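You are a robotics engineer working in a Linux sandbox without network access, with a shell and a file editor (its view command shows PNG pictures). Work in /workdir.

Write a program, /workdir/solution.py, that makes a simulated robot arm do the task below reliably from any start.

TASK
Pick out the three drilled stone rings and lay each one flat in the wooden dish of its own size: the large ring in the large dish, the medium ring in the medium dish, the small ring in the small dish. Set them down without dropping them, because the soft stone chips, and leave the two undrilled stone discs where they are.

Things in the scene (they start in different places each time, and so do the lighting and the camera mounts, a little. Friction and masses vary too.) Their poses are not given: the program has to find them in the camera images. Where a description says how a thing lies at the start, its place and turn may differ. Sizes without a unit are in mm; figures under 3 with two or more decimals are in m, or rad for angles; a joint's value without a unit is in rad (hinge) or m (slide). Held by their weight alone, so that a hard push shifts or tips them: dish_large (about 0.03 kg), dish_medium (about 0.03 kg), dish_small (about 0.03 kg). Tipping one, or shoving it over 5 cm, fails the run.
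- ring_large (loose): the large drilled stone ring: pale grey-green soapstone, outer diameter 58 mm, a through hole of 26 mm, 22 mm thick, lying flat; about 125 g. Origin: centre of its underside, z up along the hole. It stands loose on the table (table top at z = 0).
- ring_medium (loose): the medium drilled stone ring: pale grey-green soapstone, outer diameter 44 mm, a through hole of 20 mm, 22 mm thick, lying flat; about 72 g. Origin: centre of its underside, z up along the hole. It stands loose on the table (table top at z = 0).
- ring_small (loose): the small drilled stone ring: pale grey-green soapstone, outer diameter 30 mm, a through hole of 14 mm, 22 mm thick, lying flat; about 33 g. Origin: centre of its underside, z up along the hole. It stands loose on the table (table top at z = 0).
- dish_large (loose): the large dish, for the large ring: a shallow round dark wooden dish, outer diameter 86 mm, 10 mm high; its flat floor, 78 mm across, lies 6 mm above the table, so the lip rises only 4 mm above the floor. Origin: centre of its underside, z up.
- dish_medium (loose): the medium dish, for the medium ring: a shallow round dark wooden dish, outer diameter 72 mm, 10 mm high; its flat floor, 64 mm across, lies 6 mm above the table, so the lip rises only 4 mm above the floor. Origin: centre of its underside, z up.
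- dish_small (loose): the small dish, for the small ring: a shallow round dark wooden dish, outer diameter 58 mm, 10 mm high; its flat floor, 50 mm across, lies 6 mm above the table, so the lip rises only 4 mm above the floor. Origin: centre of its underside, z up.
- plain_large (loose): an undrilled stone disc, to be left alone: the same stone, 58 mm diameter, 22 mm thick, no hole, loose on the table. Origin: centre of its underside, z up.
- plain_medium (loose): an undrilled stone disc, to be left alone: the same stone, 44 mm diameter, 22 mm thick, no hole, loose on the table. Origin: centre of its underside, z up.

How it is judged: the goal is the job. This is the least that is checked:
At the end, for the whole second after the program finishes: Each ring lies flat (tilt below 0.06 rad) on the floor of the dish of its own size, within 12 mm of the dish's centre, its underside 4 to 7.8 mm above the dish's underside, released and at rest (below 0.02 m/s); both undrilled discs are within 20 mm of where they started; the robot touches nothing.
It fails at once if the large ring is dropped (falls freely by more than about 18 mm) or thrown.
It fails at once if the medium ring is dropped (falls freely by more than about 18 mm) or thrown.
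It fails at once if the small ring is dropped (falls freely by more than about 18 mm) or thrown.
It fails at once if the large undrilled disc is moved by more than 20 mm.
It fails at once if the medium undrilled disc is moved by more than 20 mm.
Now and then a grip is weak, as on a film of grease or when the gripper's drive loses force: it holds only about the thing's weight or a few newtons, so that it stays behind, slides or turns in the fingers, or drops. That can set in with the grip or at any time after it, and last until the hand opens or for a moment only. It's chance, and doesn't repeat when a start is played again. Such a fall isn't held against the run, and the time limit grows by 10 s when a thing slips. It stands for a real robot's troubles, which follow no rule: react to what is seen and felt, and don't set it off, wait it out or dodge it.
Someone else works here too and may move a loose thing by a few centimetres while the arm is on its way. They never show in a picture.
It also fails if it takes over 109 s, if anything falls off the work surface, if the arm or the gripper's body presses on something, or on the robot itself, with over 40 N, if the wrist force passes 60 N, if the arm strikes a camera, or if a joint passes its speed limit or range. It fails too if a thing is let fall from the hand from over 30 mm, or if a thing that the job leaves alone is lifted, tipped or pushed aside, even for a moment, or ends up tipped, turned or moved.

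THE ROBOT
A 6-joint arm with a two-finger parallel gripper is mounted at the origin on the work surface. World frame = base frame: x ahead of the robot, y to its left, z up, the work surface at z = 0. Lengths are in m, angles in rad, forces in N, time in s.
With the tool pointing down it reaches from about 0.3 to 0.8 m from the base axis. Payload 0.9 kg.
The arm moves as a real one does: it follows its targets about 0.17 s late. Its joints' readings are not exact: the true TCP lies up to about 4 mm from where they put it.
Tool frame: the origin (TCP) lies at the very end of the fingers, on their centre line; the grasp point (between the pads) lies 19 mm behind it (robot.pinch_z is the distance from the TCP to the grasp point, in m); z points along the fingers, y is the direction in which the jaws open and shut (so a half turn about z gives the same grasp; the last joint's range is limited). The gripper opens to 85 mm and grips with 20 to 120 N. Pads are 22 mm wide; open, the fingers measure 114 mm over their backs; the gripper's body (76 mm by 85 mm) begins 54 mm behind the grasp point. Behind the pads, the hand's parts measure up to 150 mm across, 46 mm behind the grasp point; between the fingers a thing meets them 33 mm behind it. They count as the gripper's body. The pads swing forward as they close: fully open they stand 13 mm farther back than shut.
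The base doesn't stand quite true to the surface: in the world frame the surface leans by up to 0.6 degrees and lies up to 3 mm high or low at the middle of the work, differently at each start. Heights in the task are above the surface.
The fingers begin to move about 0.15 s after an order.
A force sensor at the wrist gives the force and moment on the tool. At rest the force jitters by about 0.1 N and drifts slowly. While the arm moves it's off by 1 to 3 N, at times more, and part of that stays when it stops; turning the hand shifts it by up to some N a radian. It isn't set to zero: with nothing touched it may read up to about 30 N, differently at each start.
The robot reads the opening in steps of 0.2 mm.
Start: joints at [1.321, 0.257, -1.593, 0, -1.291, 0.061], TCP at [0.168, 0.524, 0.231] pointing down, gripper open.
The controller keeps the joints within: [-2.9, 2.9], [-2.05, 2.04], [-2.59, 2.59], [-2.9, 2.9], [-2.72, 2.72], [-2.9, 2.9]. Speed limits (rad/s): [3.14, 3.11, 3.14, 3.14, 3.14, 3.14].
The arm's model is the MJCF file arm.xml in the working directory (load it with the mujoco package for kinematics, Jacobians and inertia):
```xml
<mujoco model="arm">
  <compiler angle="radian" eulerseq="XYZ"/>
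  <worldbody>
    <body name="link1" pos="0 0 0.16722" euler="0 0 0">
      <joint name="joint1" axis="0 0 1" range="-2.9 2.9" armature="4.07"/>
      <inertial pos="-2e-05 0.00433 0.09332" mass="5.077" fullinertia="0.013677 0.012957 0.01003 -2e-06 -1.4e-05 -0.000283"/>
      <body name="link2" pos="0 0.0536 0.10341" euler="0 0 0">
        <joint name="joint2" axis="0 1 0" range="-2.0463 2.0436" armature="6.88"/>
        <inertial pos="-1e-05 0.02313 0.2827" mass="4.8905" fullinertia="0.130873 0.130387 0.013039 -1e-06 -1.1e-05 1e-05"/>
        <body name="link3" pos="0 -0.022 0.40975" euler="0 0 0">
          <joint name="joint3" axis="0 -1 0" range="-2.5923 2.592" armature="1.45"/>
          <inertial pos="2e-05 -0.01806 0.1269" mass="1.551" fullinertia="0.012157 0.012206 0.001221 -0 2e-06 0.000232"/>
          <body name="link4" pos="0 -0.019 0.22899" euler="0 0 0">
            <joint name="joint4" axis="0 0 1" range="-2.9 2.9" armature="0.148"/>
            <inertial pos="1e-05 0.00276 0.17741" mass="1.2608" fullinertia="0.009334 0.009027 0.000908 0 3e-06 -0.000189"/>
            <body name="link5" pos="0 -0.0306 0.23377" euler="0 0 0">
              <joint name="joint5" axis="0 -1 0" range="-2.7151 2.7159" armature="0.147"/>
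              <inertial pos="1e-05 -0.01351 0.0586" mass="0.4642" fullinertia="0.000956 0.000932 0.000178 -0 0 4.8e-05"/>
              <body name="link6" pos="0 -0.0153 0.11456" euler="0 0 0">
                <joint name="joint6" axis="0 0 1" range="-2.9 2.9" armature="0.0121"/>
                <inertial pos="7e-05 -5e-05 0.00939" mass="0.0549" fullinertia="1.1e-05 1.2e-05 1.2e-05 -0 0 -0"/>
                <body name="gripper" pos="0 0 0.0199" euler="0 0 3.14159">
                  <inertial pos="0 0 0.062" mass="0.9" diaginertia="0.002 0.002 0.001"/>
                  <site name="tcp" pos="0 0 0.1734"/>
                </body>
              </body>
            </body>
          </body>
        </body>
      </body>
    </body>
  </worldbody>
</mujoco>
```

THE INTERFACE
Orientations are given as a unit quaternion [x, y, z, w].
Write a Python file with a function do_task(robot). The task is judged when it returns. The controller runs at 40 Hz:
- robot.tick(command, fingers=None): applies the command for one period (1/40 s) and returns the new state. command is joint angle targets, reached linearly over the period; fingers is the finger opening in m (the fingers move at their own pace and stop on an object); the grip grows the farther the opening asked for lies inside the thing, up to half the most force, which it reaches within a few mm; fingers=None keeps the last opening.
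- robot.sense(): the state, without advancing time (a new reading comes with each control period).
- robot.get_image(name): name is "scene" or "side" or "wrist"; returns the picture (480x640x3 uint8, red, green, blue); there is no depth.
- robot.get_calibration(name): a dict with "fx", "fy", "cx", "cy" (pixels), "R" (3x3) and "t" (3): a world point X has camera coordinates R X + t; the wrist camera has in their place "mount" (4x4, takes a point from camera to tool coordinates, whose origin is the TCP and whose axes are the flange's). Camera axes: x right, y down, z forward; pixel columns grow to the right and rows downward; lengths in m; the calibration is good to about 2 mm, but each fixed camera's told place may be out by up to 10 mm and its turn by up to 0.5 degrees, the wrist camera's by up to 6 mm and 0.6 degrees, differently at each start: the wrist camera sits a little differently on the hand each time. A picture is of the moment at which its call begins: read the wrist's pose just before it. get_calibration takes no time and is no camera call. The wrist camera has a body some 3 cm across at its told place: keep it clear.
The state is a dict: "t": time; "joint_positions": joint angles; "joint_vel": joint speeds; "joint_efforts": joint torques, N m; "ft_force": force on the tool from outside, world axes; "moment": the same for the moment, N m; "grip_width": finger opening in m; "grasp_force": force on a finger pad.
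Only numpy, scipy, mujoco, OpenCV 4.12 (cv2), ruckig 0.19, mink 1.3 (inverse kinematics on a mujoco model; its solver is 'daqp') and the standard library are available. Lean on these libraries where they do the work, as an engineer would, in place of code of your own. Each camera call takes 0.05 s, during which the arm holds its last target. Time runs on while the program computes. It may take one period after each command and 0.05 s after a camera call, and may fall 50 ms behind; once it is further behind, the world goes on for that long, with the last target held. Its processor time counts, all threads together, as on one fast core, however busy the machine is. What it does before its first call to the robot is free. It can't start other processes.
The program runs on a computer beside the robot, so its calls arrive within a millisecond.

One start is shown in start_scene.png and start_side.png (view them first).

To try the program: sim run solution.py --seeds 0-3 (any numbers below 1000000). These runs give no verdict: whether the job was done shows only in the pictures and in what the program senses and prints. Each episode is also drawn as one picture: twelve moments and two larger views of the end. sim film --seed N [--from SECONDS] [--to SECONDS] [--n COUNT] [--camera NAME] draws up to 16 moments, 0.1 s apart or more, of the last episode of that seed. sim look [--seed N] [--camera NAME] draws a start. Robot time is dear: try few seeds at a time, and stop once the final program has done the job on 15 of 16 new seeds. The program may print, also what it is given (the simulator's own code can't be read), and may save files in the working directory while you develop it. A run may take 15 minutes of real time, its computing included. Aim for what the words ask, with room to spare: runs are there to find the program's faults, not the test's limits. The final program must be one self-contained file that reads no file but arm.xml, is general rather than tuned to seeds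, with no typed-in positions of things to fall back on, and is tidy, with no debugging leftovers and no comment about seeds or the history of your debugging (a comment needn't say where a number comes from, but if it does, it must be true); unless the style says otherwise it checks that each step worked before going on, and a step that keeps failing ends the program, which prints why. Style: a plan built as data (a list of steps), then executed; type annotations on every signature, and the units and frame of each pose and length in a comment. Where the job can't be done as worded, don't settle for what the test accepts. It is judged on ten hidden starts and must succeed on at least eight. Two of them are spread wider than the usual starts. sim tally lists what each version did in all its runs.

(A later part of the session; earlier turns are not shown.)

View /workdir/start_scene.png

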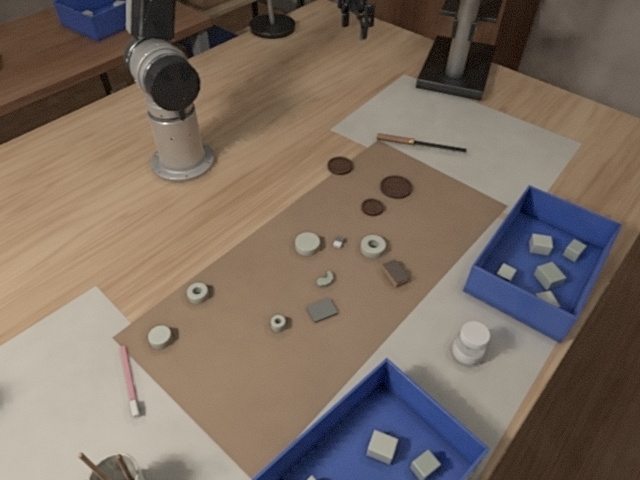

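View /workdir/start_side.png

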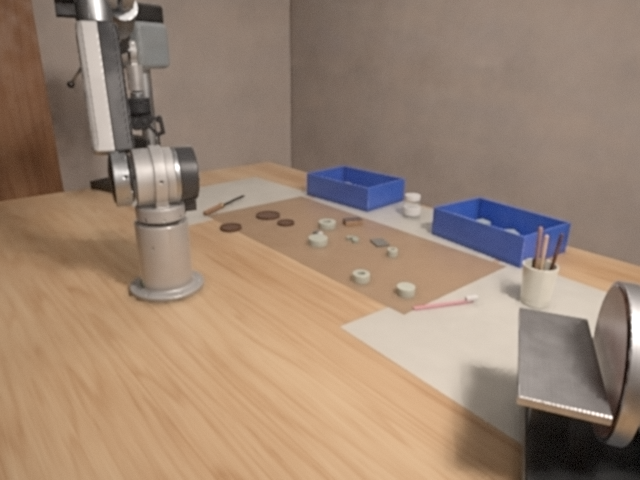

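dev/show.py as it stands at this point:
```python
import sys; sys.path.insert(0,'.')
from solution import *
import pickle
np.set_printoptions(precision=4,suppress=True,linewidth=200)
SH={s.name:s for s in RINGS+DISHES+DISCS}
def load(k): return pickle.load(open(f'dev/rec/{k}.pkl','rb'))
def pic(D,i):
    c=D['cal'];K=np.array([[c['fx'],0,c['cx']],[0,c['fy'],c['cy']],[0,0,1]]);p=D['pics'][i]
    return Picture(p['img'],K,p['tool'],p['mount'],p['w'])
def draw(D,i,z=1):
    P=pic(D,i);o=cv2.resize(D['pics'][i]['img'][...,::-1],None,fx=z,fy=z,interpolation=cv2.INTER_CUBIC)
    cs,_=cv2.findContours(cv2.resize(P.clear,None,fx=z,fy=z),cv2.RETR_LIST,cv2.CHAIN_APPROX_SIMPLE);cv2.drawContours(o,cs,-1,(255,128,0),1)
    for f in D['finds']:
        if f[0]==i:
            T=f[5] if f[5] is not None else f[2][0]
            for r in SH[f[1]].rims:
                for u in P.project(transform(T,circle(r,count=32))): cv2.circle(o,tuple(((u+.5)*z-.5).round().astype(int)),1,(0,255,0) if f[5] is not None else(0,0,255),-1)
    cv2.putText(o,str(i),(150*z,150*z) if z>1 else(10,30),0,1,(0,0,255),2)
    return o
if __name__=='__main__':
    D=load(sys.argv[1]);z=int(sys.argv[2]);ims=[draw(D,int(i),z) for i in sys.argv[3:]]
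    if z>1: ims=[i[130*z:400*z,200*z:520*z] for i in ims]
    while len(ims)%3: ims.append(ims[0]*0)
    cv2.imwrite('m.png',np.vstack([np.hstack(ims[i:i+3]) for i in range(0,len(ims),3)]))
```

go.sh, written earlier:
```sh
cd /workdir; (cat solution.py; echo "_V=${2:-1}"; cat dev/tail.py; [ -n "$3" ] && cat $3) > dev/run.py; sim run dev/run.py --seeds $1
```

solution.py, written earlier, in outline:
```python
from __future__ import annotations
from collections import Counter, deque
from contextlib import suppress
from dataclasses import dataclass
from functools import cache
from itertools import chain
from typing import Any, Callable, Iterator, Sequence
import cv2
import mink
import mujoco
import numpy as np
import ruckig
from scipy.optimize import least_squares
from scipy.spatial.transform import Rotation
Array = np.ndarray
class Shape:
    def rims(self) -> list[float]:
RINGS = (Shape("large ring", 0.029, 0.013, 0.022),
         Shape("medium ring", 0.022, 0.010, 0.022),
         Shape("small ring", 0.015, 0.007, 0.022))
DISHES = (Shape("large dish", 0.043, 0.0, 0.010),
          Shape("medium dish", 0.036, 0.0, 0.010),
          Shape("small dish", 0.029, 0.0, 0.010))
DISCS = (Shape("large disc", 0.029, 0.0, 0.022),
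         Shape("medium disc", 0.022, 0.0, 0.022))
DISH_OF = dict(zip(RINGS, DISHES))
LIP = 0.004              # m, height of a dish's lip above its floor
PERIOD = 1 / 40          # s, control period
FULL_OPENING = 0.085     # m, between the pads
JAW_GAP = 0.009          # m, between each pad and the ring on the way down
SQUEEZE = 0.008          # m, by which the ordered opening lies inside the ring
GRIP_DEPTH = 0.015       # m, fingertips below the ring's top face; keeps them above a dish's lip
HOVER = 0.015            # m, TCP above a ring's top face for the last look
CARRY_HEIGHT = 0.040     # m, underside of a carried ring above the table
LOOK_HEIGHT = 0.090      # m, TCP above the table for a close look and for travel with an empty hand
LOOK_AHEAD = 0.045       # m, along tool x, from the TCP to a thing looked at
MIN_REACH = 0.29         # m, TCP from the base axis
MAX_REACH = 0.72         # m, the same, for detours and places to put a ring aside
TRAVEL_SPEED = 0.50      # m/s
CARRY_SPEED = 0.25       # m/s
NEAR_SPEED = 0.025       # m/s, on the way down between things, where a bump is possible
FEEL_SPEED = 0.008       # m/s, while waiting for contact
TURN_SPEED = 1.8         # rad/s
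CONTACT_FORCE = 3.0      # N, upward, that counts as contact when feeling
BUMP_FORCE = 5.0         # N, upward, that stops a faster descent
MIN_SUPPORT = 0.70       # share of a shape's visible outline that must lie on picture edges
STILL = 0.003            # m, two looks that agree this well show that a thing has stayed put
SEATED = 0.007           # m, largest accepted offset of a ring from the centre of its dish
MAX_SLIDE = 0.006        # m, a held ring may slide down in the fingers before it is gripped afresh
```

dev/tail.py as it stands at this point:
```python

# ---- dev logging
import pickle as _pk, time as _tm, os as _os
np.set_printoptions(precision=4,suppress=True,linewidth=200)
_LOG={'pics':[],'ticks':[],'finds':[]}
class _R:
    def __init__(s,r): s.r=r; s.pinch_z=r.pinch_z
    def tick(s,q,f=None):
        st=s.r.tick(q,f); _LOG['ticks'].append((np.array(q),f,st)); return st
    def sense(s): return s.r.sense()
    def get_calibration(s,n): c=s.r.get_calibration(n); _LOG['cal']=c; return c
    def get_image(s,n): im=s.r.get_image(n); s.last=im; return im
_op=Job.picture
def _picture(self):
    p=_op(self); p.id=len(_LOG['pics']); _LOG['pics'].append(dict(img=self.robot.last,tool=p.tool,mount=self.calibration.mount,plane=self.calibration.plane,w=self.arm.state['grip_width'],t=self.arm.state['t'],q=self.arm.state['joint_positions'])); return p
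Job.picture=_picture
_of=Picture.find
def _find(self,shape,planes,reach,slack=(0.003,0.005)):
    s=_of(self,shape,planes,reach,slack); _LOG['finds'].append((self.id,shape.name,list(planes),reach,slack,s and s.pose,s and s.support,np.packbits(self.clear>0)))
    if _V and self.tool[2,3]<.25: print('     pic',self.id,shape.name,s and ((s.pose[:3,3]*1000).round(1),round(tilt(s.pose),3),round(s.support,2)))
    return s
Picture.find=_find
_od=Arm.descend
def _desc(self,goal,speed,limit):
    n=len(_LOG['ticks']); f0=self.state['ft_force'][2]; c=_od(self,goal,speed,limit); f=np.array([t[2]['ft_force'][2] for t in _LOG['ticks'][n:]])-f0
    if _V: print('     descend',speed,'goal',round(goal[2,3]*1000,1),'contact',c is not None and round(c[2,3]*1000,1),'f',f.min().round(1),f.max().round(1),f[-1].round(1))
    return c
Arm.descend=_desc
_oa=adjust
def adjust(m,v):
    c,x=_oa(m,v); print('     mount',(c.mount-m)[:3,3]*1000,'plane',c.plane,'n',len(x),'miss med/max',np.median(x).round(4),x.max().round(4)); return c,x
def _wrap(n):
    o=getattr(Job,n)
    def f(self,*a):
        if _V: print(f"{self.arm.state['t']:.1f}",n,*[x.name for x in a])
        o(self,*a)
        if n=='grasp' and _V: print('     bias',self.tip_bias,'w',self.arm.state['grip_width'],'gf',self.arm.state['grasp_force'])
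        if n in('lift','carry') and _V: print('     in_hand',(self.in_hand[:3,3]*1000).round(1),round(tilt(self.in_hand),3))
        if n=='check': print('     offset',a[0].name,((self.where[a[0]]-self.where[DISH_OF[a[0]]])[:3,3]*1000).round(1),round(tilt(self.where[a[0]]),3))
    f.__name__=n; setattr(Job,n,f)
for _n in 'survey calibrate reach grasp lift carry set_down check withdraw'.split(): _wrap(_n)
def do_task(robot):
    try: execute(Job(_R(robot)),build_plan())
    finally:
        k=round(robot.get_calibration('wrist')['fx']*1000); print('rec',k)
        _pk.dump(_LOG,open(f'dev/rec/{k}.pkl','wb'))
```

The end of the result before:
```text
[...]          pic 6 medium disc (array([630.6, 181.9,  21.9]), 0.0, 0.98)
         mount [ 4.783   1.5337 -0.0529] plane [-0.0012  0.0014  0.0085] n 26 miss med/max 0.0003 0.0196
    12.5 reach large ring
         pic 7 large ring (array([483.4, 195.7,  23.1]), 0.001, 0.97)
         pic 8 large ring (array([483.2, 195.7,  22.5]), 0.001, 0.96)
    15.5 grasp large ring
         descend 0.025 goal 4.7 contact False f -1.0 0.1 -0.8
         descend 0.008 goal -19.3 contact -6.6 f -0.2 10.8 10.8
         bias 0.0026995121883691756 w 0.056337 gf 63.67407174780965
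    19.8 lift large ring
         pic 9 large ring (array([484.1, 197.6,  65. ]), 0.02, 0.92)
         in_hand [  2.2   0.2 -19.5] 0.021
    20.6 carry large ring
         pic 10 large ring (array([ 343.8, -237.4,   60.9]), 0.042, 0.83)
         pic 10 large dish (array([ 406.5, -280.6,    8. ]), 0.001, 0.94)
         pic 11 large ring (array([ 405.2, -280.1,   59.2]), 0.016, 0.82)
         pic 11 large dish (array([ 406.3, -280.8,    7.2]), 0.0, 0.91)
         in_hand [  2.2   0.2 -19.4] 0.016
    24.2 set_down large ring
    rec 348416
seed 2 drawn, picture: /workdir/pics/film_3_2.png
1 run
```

```bash
cd /workdir; wc -l solution.py; grep -c "def " solution.py; grep "def " solution.py | sort | uniq -d; sed -i 's/def _desc(self,goal,speed,limit)/def _desc(self,goal,speed,limit,held=None)/; s/_od(self,goal,speed,limit)/_od(self,goal,speed,limit,held)/' dev/tail.py; bash dev/go.sh 2,11,14 2>&1 || true
```

```text
993 solution.py
91
    def __init__(self, robot: Any) -> None:
seed 2: stopped at 119.01 s: out of time (119.01 s, 1.17 s of it while the program computed)
  peaks (forces smoothed over 0.04 s; joint_speed as a share of its limit): {'wrist_N': 10.43, 'joint_speed': 0.64}; upsets: ['ring_large was moved 19 mm at 8.5 s']
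  printed:
    0.0 survey
    6.6 calibrate
         pic 4 small dish (array([577.5, 275.3,  11.4]), 0.002, 0.92)
         pic 4 medium dish None
         pic 4 medium disc (array([626. , 190. ,  21.4]), 0.0, 1.0)
         pic 5 small dish (array([576.4, 270. ,  10.8]), 0.002, 0.95)
         pic 5 medium disc (array([624.9, 184.3,  22.2]), 0.0, 0.98)
         pic 6 small dish (array([582.8, 266.1,  16.5]), 0.001, 1.0)
         pic 6 large ring (array([483.6, 190.8,  21.1]), 0.001, 0.98)
         pic 6 medium disc (array([630.6, 181.9,  21.8]), 0.0, 0.98)
         mount [ 4.8558  1.6155 -0.0519] plane [-0.0012  0.0013  0.0082] n 27 miss med/max 0.0003 0.0197
    12.4 reach large ring
         pic 7 large ring (array([483.4, 195.8,  23.3]), 0.002, 0.95)
         pic 8 large ring (array([483.3, 195.8,  22.6]), 0.001, 0.98)
    15.4 grasp large ring
         descend 0.025 goal 4.8 contact False f -0.7 0.4 -0.5
         descend 0.008 goal -19.2 contact -6.6 f -0.3 10.3 10.3
         bias 0.002619782286007965 w 0.056337 gf 63.67233116179705
    19.7 lift large ring
         pic 9 large ring (array([484.1, 197.6,  64.7]), 0.021, 0.95)
         in_hand [  2.1   0.2 -19.4] 0.021
    20.5 carry large ring
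         pic 10 large ring (array([ 343.1, -237.2,   59.6]), 0.021, 0.83)
         pic 10 large dish (array([ 406.6, -280.6,    8. ]), 0.001, 0.94)
         pic 11 large ring (array([ 404.9, -280. ,   57.4]), 0.016, 0.77)
         pic 11 large dish (array([ 406.2, -280.8,    7.2]), 0.0, 0.91)
         in_hand [  1.1   0.6 -17.5] 0.016
    24.2 set_down large ring
         descend 0.025 goal 12.9 contact False f -0.9 0.4 -0.1
         descend 0.008 goal 3.9 contact 7.5 f -0.4 9.6 9.4
    27.8 check large ring
         pic 12 large ring (array([ 407.1, -280.4,   25.9]), 0.003, 0.98)
         pic 12 large dish (array([ 406.7, -280.6,    7.6]), 0.001, 0.89)
         offset large ring [ 0.5  0.1 18.2] 0.003
    28.8 reach medium ring
         pic 13 medium ring (array([520.6, -91.4,  20.1]), 0.001, 0.95)
         pic 14 medium ring (array([520.7, -91.2,  20.3]), 0.001, 0.96)
    31.8 grasp medium ring
         descend 0.025 goal 5.7 contact False f -0.3 0.5 0.1
         descend 0.008 goal -14.8 contact -4.5 f -0.5 9.9 9.9
         bias 0.0029459670192220483 w 0.041778 gf 60.668569318950176
    35.8 lift medium ring
         pic 15 medium ring (array([521.3, -91.5,  60.1]), 0.029, 0.9)
         in_hand [  0.2   0.6 -14.1] 0.029
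    36.6 carry medium ring
         pic 16 medium ring (array([478.9,  63.6,  62.8]), 0.031, 0.77)
         pic 16 medium dish (array([545.2,  74. ,  10.9]), 0.001, 0.97)
         pic 17 medium ring (array([545. ,  74.6,  62.6]), 0.023, 0.85)
         pic 17 medium dish (array([544.8,  73.7,  10.3]), 0.0, 0.89)
         in_hand [  0.2   0.8 -14.2] 0.024
    39.2 set_down medium ring
         descend 0.025 goal 19.1 contact False f -0.1 0.5 0.1
         descend 0.008 goal 10.1 contact 12.6 f -0.2 9.3 9.2
    43.0 check medium ring
         pic 18 medium ring (array([546.1,  74.6,  28.2]), 0.002, 0.95)
         pic 18 medium dish (array([545.2,  74. ,  10.6]), 0.001, 0.91)
         offset medium ring [ 0.9  0.7 17.5] 0.002
    44.0 reach small ring
         pic 19 small ring (array([ 455. , -448.4,   20.5]), 0.001, 0.88)
         pic 20 small ring (array([ 454.2, -448. ,   17.5]), 0.002, 0.84)
    47.1 grasp small ring
         descend 0.025 goal 4.9 contact False f -0.1 0.7 0.1
         descend 0.008 goal -14.4 contact -3.7 f -0.5 8.5 8.0
         bias 0.0036376324293340527 w 0.027641000000000002 gf 59.04830362647772
    50.9 lift small ring
         pic 21 small ring None
         descend 0.025 goal 8.9 contact False f -0.4 0.6 0.2
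         descend 0.008 goal -0.1 contact False f -0.0 1.6 1.3
    56.5 s, lift small ring: the small ring slid or turned in the fingers
    56.5 reach small ring
         pic 22 small ring (array([ 456.8, -435.3,   19.2]), 0.001, 0.92)
         pic 23 small ring (array([ 456.3, -435.5,   17.5]), 0.001, 0.77)
    59.2 grasp small ring
         descend 0.025 goal 5.6 contact False f -0.3 0.7 -0.1
         descend 0.008 goal -13.7 contact -3.7 f -0.2 9.1 9.1
         bias 0.0036155003111661282 w 0.027219 gf 60.71900147013366
    63.1 lift small ring
         pic 24 small ring None
         descend 0.025 goal 9.0 contact False f -0.3 0.6 0.2
         descend 0.008 goal 0.0 contact 4.3 f -0.2 8.2 8.1
    68.2 s, lift small ring: the small ring slid or turned in the fingers
    68.2 reach small ring
         pic 25 small ring (array([ 458.3, -421.7,   17.6]), 0.001, 0.95)
         pic 26 small ring (array([ 457.9, -421.5,   17.9]), 0.001, 0.8)
    71.2 grasp small ring
         descend 0.025 goal 6.0 contact False f -0.3 1.2 0.1
         descend 0.008 goal -13.3 contact -3.6 f -0.0 8.8 8.7
         bias 0.003242348163075958 w 0.02743 gf 59.04027063399553
    75.0 lift small ring
         pic 27 small ring None
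         descend 0.025 goal 8.8 contact False f -0.7 0.4 -0.2
         descend 0.008 goal -0.2 contact 4.4 f -0.3 8.4 8.3
    80.0 s, lift small ring: the small ring slid or turned in the fingers
    80.0 reach small ring
         pic 28 small ring (array([ 459.2, -408.3,   18.7]), 0.002, 0.95)
         pic 29 small ring (array([ 458.6, -407.8,   17.6]), 0.002, 0.83)
    82.9 grasp small ring
         descend 0.025 goal 5.4 contact False f -0.4 0.6 0.1
         descend 0.008 goal -13.9 contact -3.6 f -0.4 8.6 8.6
         bias 0.0035717946542570406 w 0.027219 gf 59.03210565447807
    86.7 lift small ring
         pic 30 small ring (array([ 458.2, -408. ,   59. ]), 0.029, 0.73)
         in_hand [  0.2   0.4 -13.4] 0.029
    87.5 carry small ring
         pic 31 small ring None
         descend 0.025 goal 14.4 contact False f -0.4 0.3 0.0
         descend 0.008 goal 5.4 contact 8.8 f -0.3 8.9 8.9
    95.4 s, carry small ring: the small ring slid or turned in the fingers
    95.4 reach small ring
         pic 32 small ring (array([525.3, 227.6,  21.5]), 0.001, 0.98)
         pic 33 small ring (array([525.3, 227.3,  21.4]), 0.001, 0.97)
    98.1 grasp small ring
         descend 0.025 goal 9.5 contact False f -0.1 0.6 0.1
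         descend 0.008 goal -9.8 contact 0.8 f -0.3 9.3 9.2
         bias 0.004173855265321616 w 0.02743 gf 59.03517208993435
    101.7 lift small ring
         pic 34 small ring (array([526.2, 227.5,  63.4]), 0.031, 0.85)
         in_hand [  0.7   0.9 -12.1] 0.03
    102.6 carry small ring
         pic 35 small ring None
         descend 0.025 goal 15.9 contact False f -0.5 0.7 0.1
         descend 0.008 goal 6.9 contact 9.0 f -0.1 8.6 8.4
    108.4 s, carry small ring: the small ring slid or turned in the fingers
    108.4 reach small ring
         pic 36 small ring (array([523.4, 244.6,  22.6]), 0.001, 0.96)
         pic 37 small ring (array([523.2, 244.1,  21.5]), 0.001, 0.97)
    110.9 grasp small ring
         descend 0.025 goal 10.1 contact False f -0.6 0.6 0.3
         descend 0.008 goal -9.2 contact 0.9 f -0.5 9.0 9.0
         bias 0.0042044214595588075 w 0.028063 gf 59.07526105642319
    114.7 lift small ring
         pic 38 small ring (array([524.4, 244.2,  63.6]), 0.03, 0.86)
         in_hand [  0.8   0.9 -12. ] 0.03
    115.5 carry small ring
         pic 39 small ring (array([535.8, 248.1,  64.9]), 0.032, 0.77)
         pic 39 small dish (array([581.8, 271.6,  12.4]), 0.001, 0.8)
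         pic 40 small ring (array([581.2, 271.1,  63.7]), 0.03, 0.77)
         pic 40 small dish (array([581.4, 271.2,  12. ]), 0.0, 0.85)
         in_hand [  0.5   1.2 -11.6] 0.03
    117.6 set_down small ring
seed 11: ran (75.15 s, 1.27 s of it while the program computed)
  peaks (forces smoothed over 0.04 s; joint_speed as a share of its limit): {'wrist_N': 15.11, 'joint_speed': 0.65}
  printed:
    0.0 survey
    6.6 calibrate
         pic 4 large dish (array([530. , -88.9,   9.8]), 0.001, 0.94)
         pic 4 medium disc (array([581.1,  12.2,  16.6]), 0.0, 1.0)
         pic 5 small dish (array([557.3, 123.1,   4.1]), 0.003, 0.89)
         pic 5 medium disc (array([578.9,   5.8,  16.2]), 0.001, 0.97)
         pic 6 medium disc (array([585.5,   2.2,  16.9]), 0.0, 1.0)
         pic 6 large ring (array([466.7,  83.5,  14.4]), 0.001, 0.98)
         mount [ 4.7899  1.2831 -0.1759] plane [-0.0047  0.0031 -0.0019] n 28 miss med/max 0.0003 0.2316
    12.1 reach large ring
         pic 7 large ring (array([467.3,  89.1,  17. ]), 0.0, 0.98)
         pic 8 large ring (array([466.8,  88.8,  16.5]), 0.001, 0.82)
    14.9 grasp large ring
         descend 0.025 goal -1.2 contact False f -0.6 0.3 -0.4
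         descend 0.008 goal -25.3 contact -10.4 f -0.4 12.5 12.5
         bias 0.004891543029706843 w 0.055282000000000005 gf 63.515292182564735
    18.9 lift large ring
         pic 9 large ring None
         descend 0.025 goal 7.2 contact False f -0.1 0.8 0.2
         descend 0.008 goal -1.8 contact 0.8 f -0.1 14.7 14.6
    24.2 s, lift large ring: the large ring slid or turned in the fingers
    24.2 reach large ring
         pic 10 large ring (array([455.4,  89.5,  16.8]), 0.0, 0.99)
         pic 11 large ring (array([455. ,  89.1,  16.4]), 0.001, 0.85)
    26.7 grasp large ring
         descend 0.025 goal 1.6 contact False f -0.4 0.7 0.7
         descend 0.008 goal -20.5 contact -10.4 f -0.4 12.5 12.5
         bias 0.0049415126013377456 w 0.055915 gf 63.65912061184645
    30.9 lift large ring
         pic 12 large ring None
         descend 0.025 goal 7.3 contact False f -0.2 0.6 0.2
         descend 0.008 goal -1.7 contact 0.9 f -0.4 14.4 14.2
    36.3 s, lift large ring: the large ring slid or turned in the fingers
    36.3 reach large ring
         pic 13 large ring (array([443.6,  89.9,  17.1]), 0.001, 0.98)
         pic 14 large ring (array([443.2,  89.7,  16.4]), 0.001, 0.87)
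    38.8 grasp large ring
         descend 0.025 goal 1.6 contact False f -0.6 0.4 -0.4
         descend 0.008 goal -20.5 contact -10.6 f -0.0 14.4 14.4
         bias 0.00480040125145793 w 0.055493 gf 63.531057983636856
    43.0 lift large ring
         pic 15 large ring None
         descend 0.025 goal 7.1 contact False f -0.4 0.3 -0.1
         descend 0.008 goal -1.9 contact 0.7 f -0.1 15.8 15.8
    48.4 s, lift large ring: the large ring slid or turned in the fingers
    48.4 reach large ring
         pic 16 large ring (array([431.8,  90.3,  16.9]), 0.001, 0.98)
         pic 17 large ring (array([431.4,  89.9,  16.2]), 0.001, 0.81)
    50.9 grasp large ring
         descend 0.025 goal 1.2 contact False f -0.3 0.5 -0.2
         descend 0.008 goal -20.8 contact -10.7 f -0.1 14.5 14.5
         bias 0.0049020313125473815 w 0.056126 gf 63.677016869187355
    55.1 lift large ring
         pic 18 large ring None
         descend 0.025 goal 7.2 contact False f -0.7 0.7 -0.3
         descend 0.008 goal -1.8 contact 0.7 f -0.1 15.6 15.2
    60.5 s, lift large ring: the large ring slid or turned in the fingers
    60.5 reach large ring
         pic 19 large ring (array([420. ,  90.9,  16.9]), 0.001, 0.99)
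         pic 20 large ring (array([419.6,  90.6,  16.1]), 0.001, 0.87)
    63.0 grasp large ring
         descend 0.025 goal 1.3 contact False f -0.3 0.8 0.1
         descend 0.008 goal -20.8 contact -10.7 f 0.0 14.0 13.9
         bias 0.004923938011976468 w 0.055493 gf 63.55066180229187
    67.3 lift large ring
         pic 21 large ring None
         descend 0.025 goal 7.2 contact False f -0.6 0.4 -0.1
         descend 0.008 goal -1.8 contact 0.6 f -0.1 16.5 16.4
    72.6 s, lift large ring: the large ring slid or turned in the fingers
    72.6 withdraw
    Giving up: 'lift large ring' failed 5 times, last because the large ring slid or turned in the fingers.
    rec 348416
seed 14: ran (67.86 s, 1.36 s of it while the program computed)
  peaks (forces smoothed over 0.04 s; joint_speed as a share of its limit): {'wrist_N': 16.4, 'joint_speed': 0.56}
  printed:
    0.0 survey
    6.7 calibrate
         pic 4 large dish (array([518.8, 169. ,   9.7]), 0.003, 0.7)
         pic 4 large disc (array([606.9, 267.9,  24. ]), 0.0, 1.0)
         pic 5 large disc (array([606.7, 265.1,  23.8]), 0.001, 1.0)
         pic 6 medium dish (array([456.4, 324.2,   8.9]), 0.002, 0.9)
         pic 6 large disc (array([609.7, 264.5,  23.2]), 0.0, 1.0)
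         mount [ 2.5092 -0.0155  0.0523] plane [ 0.0013  0.0026 -0.0025] n 23 miss med/max 0.0002 0.0011
    12.7 reach large ring
         pic 7 large ring (array([ 345. , -420.7,   26.1]), 0.003, 0.96)
         pic 8 large ring (array([ 344.8, -420.7,   24.4]), 0.004, 0.84)
    16.3 grasp large ring
         descend 0.025 goal 6.6 contact False f -0.1 0.7 0.1
         descend 0.008 goal -17.4 contact -6.1 f -0.3 9.7 9.7
         bias 0.0013022863444637663 w 0.055493 gf 63.480338640511036
    20.8 lift large ring
         pic 9 large ring (array([ 344.9, -421.3,   63.9]), 0.022, 0.71)
         in_hand [  0.5   0.5 -17.8] 0.021
    21.6 carry large ring
         pic 10 large ring (array([444.6, 142. ,  65. ]), 0.022, 0.79)
         pic 10 large dish (array([521.6, 169.4,  12.6]), 0.001, 1.0)
         pic 11 large ring (array([521.3, 170.1,  65.7]), 0.012, 0.83)
         pic 11 large dish (array([521.1, 168.8,  12.3]), 0.0, 0.91)
         in_hand [  1.1   0.8 -19.1] 0.013
    25.7 set_down large ring
         descend 0.025 goal 15.9 contact False f -0.7 0.6 0.2
         descend 0.008 goal 6.9 contact 12.5 f -0.2 10.0 10.0
    29.3 check large ring
         pic 12 large ring (array([521.9, 169.6,  29.8]), 0.001, 0.98)
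         pic 12 large dish (array([521.7, 169.2,  12.2]), 0.0, 0.98)
         offset large ring [ 0.2  0.4 17.6] 0.001
    30.3 reach medium ring
         pic 13 medium ring (array([ 554.6, -281.3,   24.9]), 0.001, 1.0)
         pic 14 medium ring (array([ 554.2, -281.3,   24.7]), 0.001, 0.98)
    33.2 grasp medium ring
         descend 0.025 goal 8.8 contact False f -0.2 1.1 0.5
         descend 0.008 goal -11.7 contact -1.3 f -0.3 8.0 8.0
         bias 0.0017144476282204626 w 0.041567 gf 60.65749738365412
    37.3 lift medium ring
         pic 15 medium ring (array([ 555.2, -282.4,   65.7]), 0.017, 0.86)
         in_hand [  1.1   0.8 -16.3] 0.017
    38.1 carry medium ring
         pic 16 medium ring (array([403.3, 287.5,  63.5]), 0.021, 0.87)
         pic 16 medium dish (array([457.5, 327.1,  11.8]), 0.0, 1.0)
         pic 17 medium ring (array([456.8, 327.4,  63.3]), 0.019, 0.9)
         pic 17 medium dish (array([457. , 326.2,  11.6]), 0.0, 0.97)
         in_hand [  0.7   0.9 -15.7] 0.019
    42.6 set_down medium ring
         descend 0.025 goal 18.5 contact False f -0.5 0.4 -0.2
         descend 0.008 goal 9.5 contact 11.1 f -0.0 9.8 9.6
    46.5 check medium ring
         pic 18 medium ring (array([458.6, 328. ,  28.6]), 0.002, 0.99)
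         pic 18 medium dish (array([457.7, 327. ,  11.6]), 0.0, 1.0)
         offset medium ring [ 0.9  0.9 16.9] 0.002
    47.5 reach small ring
         pic 19 small ring (array([424.4,  55.3,  22.7]), 0.002, 0.95)
         pic 20 small ring (array([423.2,  55.7,  21.2]), 0.002, 0.92)
    50.3 grasp small ring
         descend 0.025 goal 7.4 contact False f -0.5 0.2 -0.4
         descend 0.008 goal -11.8 contact -1.4 f -0.0 16.7 16.7
         bias 0.0021787274726587265 w 0.02743 gf 59.05454244464636
    54.1 lift small ring
         pic 21 small ring (array([423.5,  54.3,  63.7]), 0.03, 0.79)
         in_hand [  1.1   1.  -13.4] 0.029
    54.9 carry small ring
         pic 22 small ring (array([ 454.9, -136.6,   65.7]), 0.029, 0.81)
         pic 22 small dish (array([ 504. , -153.4,   13.3]), 0.0, 1.0)
         pic 23 small ring (array([ 503.3, -153. ,   65.2]), 0.02, 0.86)
         pic 23 small dish (array([ 503.2, -153.5,   13. ]), 0.0, 0.97)
         in_hand [  1.    0.9 -13.6] 0.02
    57.5 set_down small ring
         descend 0.025 goal 22.0 contact False f -0.8 0.4 0.2
         descend 0.008 goal 13.0 contact 15.2 f -0.7 9.9 9.9
    61.3 check small ring
         pic 24 small ring (array([ 505.3, -153.5,   30.1]), 0.001, 0.98)
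         pic 24 small dish (array([ 503.9, -153.4,   13.1]), 0.0, 1.0)
         offset small ring [ 1.4 -0.1 17.1] 0.001
    62.3 check medium ring
         pic 25 medium ring (array([458.6, 328. ,  28.2]), 0.001, 1.0)
         pic 25 medium dish (array([457.7, 327. ,  11.6]), 0.0, 1.0)
         offset medium ring [ 0.8  0.9 16.6] 0.001
    64.2 check large ring
         pic 26 large ring (array([521.9, 169.7,  29.8]), 0.001, 0.98)
         pic 26 large dish (array([521.7, 169.3,  12.3]), 0.0, 0.98)
         offset large ring [ 0.2  0.3 17.5] 0.001
    65.5 withdraw
    Done at 66.5 s: each ring was seen lying in its dish.
    rec 348416
seed 2 drawn, picture: /workdir/pics/film_6_2.png
seed 11 drawn, picture: /workdir/pics/film_6_11.png
seed 14 drawn, picture: /workdir/pics/film_6_14.png
3 run
```

```bash
cd /workdir; sed -i "s/k=round(robot.get_calibration('wrist')\['fx'\]\*1000)/k=round(abs(robot.get_calibration('scene')['t'][0])*1e6)/" dev/tail.py; mv dev/rec/348416.pkl dev/rec/14.pkl; cat > dev/t3.py <<'E'
import sys; sys.path.insert(0,'dev')
from show import *
import solution as S
D=load(sys.argv[1]);ims=[]
for i in map(int,sys.argv[2:]):
    P=pic(D,i);f=[f for f in D['finds'] if f[0]==i][0];sh=SH[f[1]]
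    fs=[P.fit(sh,st,f[4]) for pl in f[2] for st in P.candidates(sh,pl,f[3])]
    print(i,[(round(x.support,2),P.looks_right(x),(x.pose[:3,3]*1000).round(1)) for x in fs if x])
    b=max([x for x in fs if x],key=lambda x:x.support)
    pts=np.vstack([circle(r) for r in sh.rims]);pts=pts[P.shows(transform(b.pose,pts))]
    px=P.project(transform(b.pose,pts));n=(P.project(transform(b.pose,pts+.01*np.cross((0,0,1.),pts)))-px)[:,::-1]*(1,-1);n/=np.linalg.norm(n,axis=1)[:,None]
    off,g=nearby_edges(P.image,px,n,2.)
    z=3;o=cv2.resize(D['pics'][i]['img'][...,::-1],None,fx=z,fy=z,interpolation=cv2.INTER_CUBIC)
    for u,a,gg,nn in zip(px,off,g,n): cv2.circle(o,tuple(((u+.5)*z-.5).round().astype(int)),2,(0,0,255) if not gg else (255,0,0) if abs(a)>1.4 else(0,200,0),-1)
    c=(P.project(b.pose[:3,3])*z).astype(int);ims.append(cv2.getRectSubPix(o,(560,560),(float(c[0]),float(c[1]-20))))
while len(ims)%3: ims.append(ims[0]*0)
cv2.imwrite('m.png',np.vstack([np.hstack(ims[i:i+3]) for i in range(0,len(ims),3)]))
E
python dev/t3.py 14 8 9 10 15 21 22
```

View /workdir/m.png

View /workdir/pics/film_6_11.png

```text
8 [(0.82, True, array([466.8,  88.8,  16.5])), (0.31, False, array([485.4,  97.4,  14. ]))]
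9 [(0.6, True, array([468.6,  88.2,  58.2])), (0.63, True, array([465.7,  88.2,  54.5]))]
10 [(0.99, True, array([455.4,  89.5,  16.8])), (0.38, False, array([469.7,  96.6,  18.3])), (0.63, False, array([549.4, 120.9,  13.1])), (0.99, True, array([455.4,  89.5,  17. ])), (0.36, False, array([469.7,  96.7,  19.8])), (0.44, False, array([549.1, 121.1,  22.5]))]
15 [(0.65, True, array([443.8,  89.6,  56.9])), (0.64, True, array([440.9,  88.8,  52.5]))]
21 [(0.63, True, array([421.8,  90.3,  59.1])), (0.69, True, array([419.6,  90.3,  56.6]))]
Traceback (most recent call last):
  File "/workdir/dev/t3.py", line 6, in <module>
    P=pic(D,i);f=[f for f in D['finds'] if f[0]==i][0];sh=SH[f[1]]
  File "/workdir/dev/show.py", line 8, in pic
    c=D['cal'];K=np.array([[c['fx'],0,c['cx']],[0,c['fy'],c['cy']],[0,0,1]]);p=D['pics'][i]
                                                                               ~~~~~~~~~^^^
IndexError: list index out of range
```

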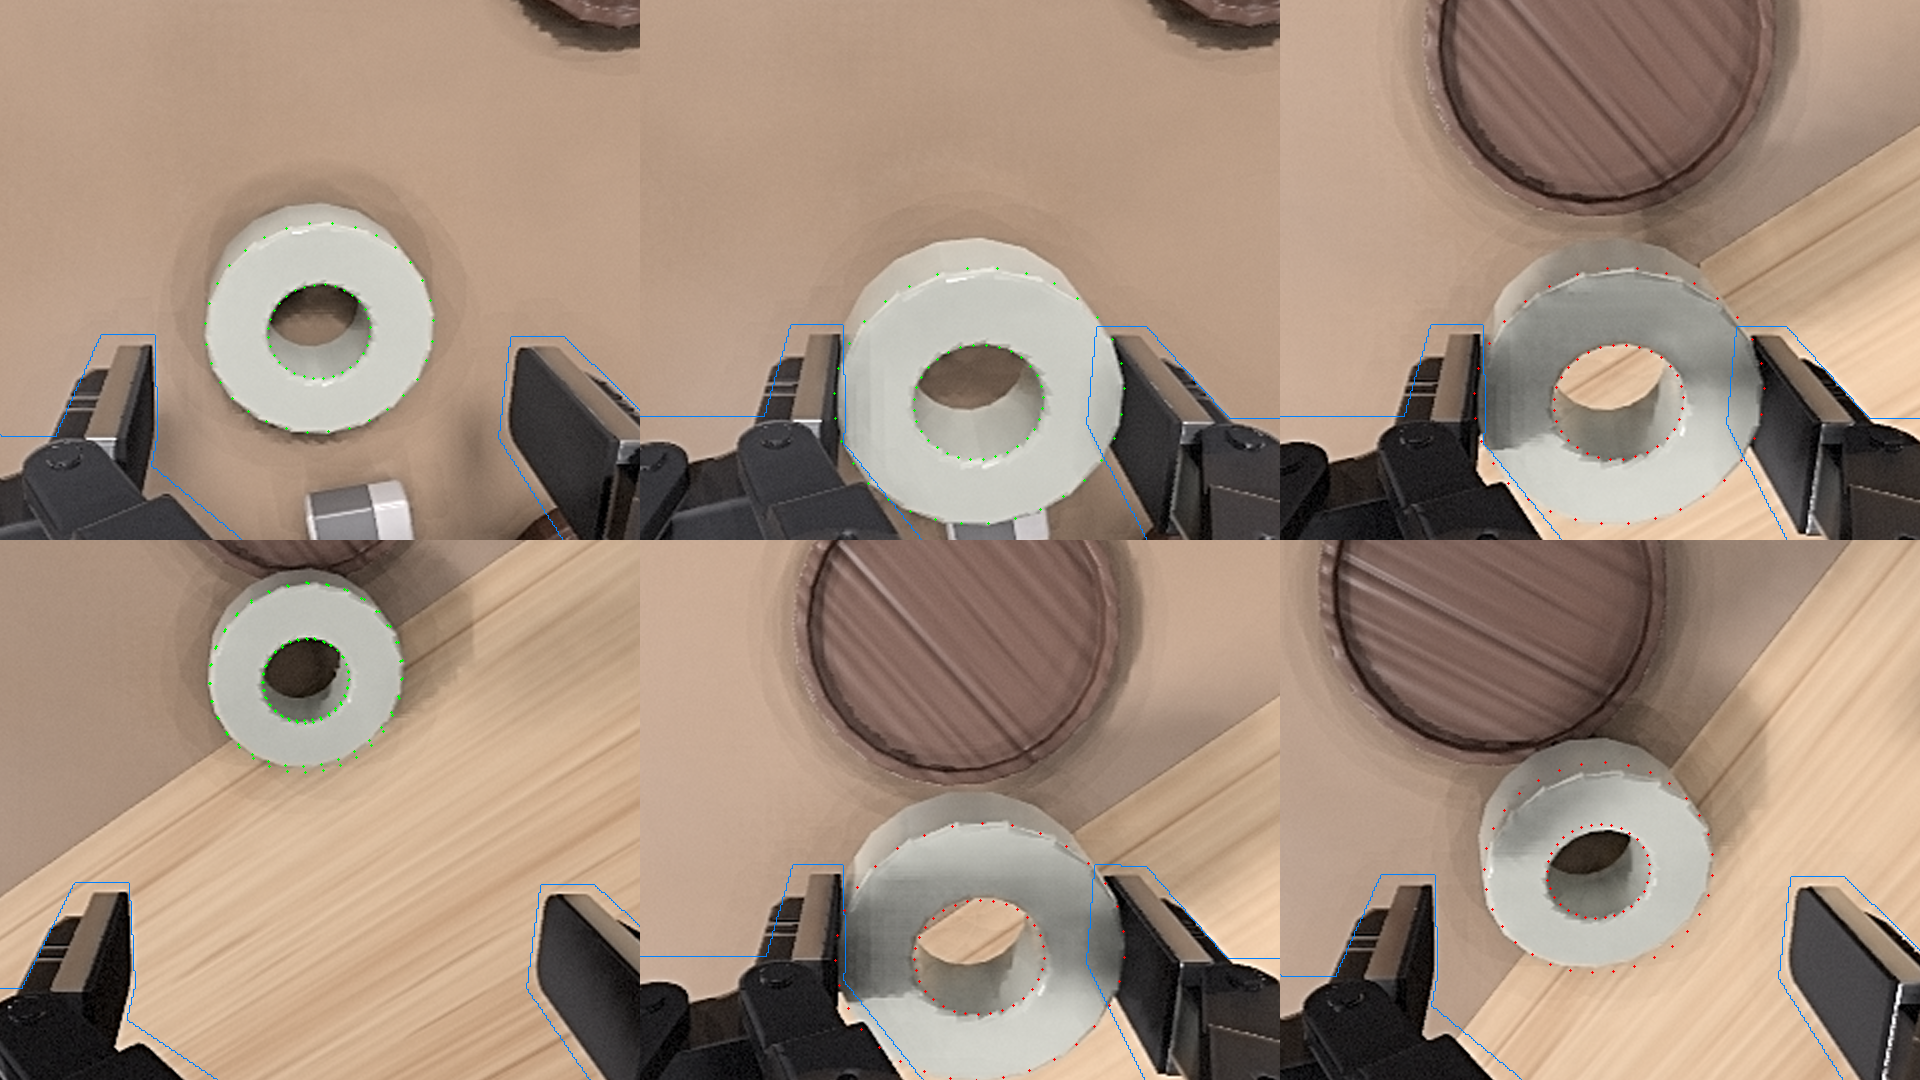

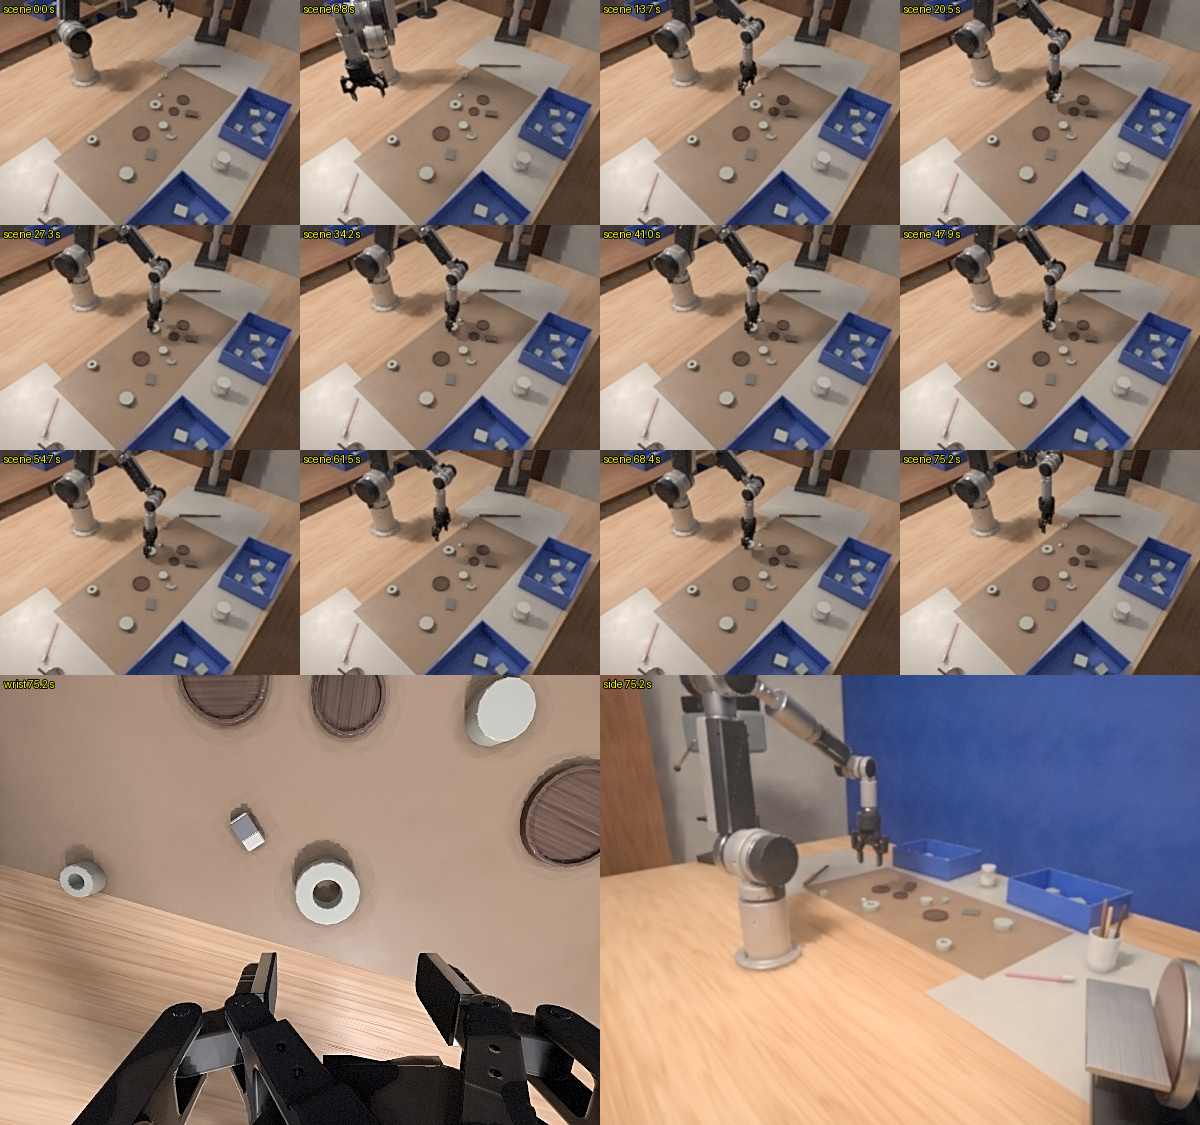

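```bash
cd /workdir; mv dev/rec/14.pkl dev/rec/11.pkl; python dev/t3.py 11 8 9 12 15 18 21; python -c "
import sys;sys.path.insert(0,'dev')
from show import *
D=load(11)
for f in D['finds']:
  if f[0]<4 and f[5] is not None: print(f[0],f[1],f[5][:3,3],round(f[6],2))"
```

View /workdir/m.png

```text
8 [(0.82, True, array([466.8,  88.8,  16.5])), (0.31, False, array([485.4,  97.4,  14. ]))]
9 [(0.6, True, array([468.6,  88.2,  58.2])), (0.63, True, array([465.7,  88.2,  54.5]))]
12 [(0.5, True, array([456.4,  89.4,  59.2])), (0.61, True, array([456.3,  88.7,  59.1]))]
15 [(0.65, True, array([443.8,  89.6,  56.9])), (0.64, True, array([440.9,  88.8,  52.5]))]
18 [(0.65, True, array([433.3,  89.5,  58.5])), (0.63, True, array([432.8,  89.5,  59.1]))]
21 [(0.63, True, array([421.8,  90.3,  59.1])), (0.69, True, array([419.6,  90.3,  56.6]))]
0 large ring [0.4682 0.0828 0.0211] 1.0
0 small ring [0.3528 0.2993 0.0113] 1.0
0 medium dish [0.5504 0.2187 0.0126] 0.92
0 small dish [0.5666 0.1154 0.0068] 0.81
1 large ring [0.4637 0.0824 0.0169] 1.0
1 small ring [0.3481 0.3015 0.0112] 1.0
1 large dish [ 0.5308 -0.1011  0.007 ] 0.92
1 medium dish [0.5475 0.2167 0.0121] 0.98
1 small dish [0.5612 0.1191 0.0127] 0.97
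1 medium disc [0.5818 0.0011 0.0185] 0.97
2 large ring [0.4598 0.0852 0.0139] 1.0
2 medium ring [ 0.3845 -0.2782  0.0168] 1.0
2 small ring [0.4621 0.0813 0.0185] 0.73
2 large dish [ 0.5279 -0.0964  0.012 ] 1.0
2 medium dish [ 0.5431  0.2212 -0.0005] 0.88
2 small dish [0.5571 0.1195 0.0047] 0.95
2 large disc [ 0.6241 -0.2912  0.0232] 0.98
2 medium disc [0.5778 0.004  0.016 ] 0.94
3 medium ring [ 0.3833 -0.2724  0.0156] 1.0
3 large dish [ 0.5237 -0.0944  0.0057] 0.91
3 large disc [ 0.6223 -0.288   0.0169] 1.0
3 medium disc [0.5756 0.0084 0.0124] 0.95
```

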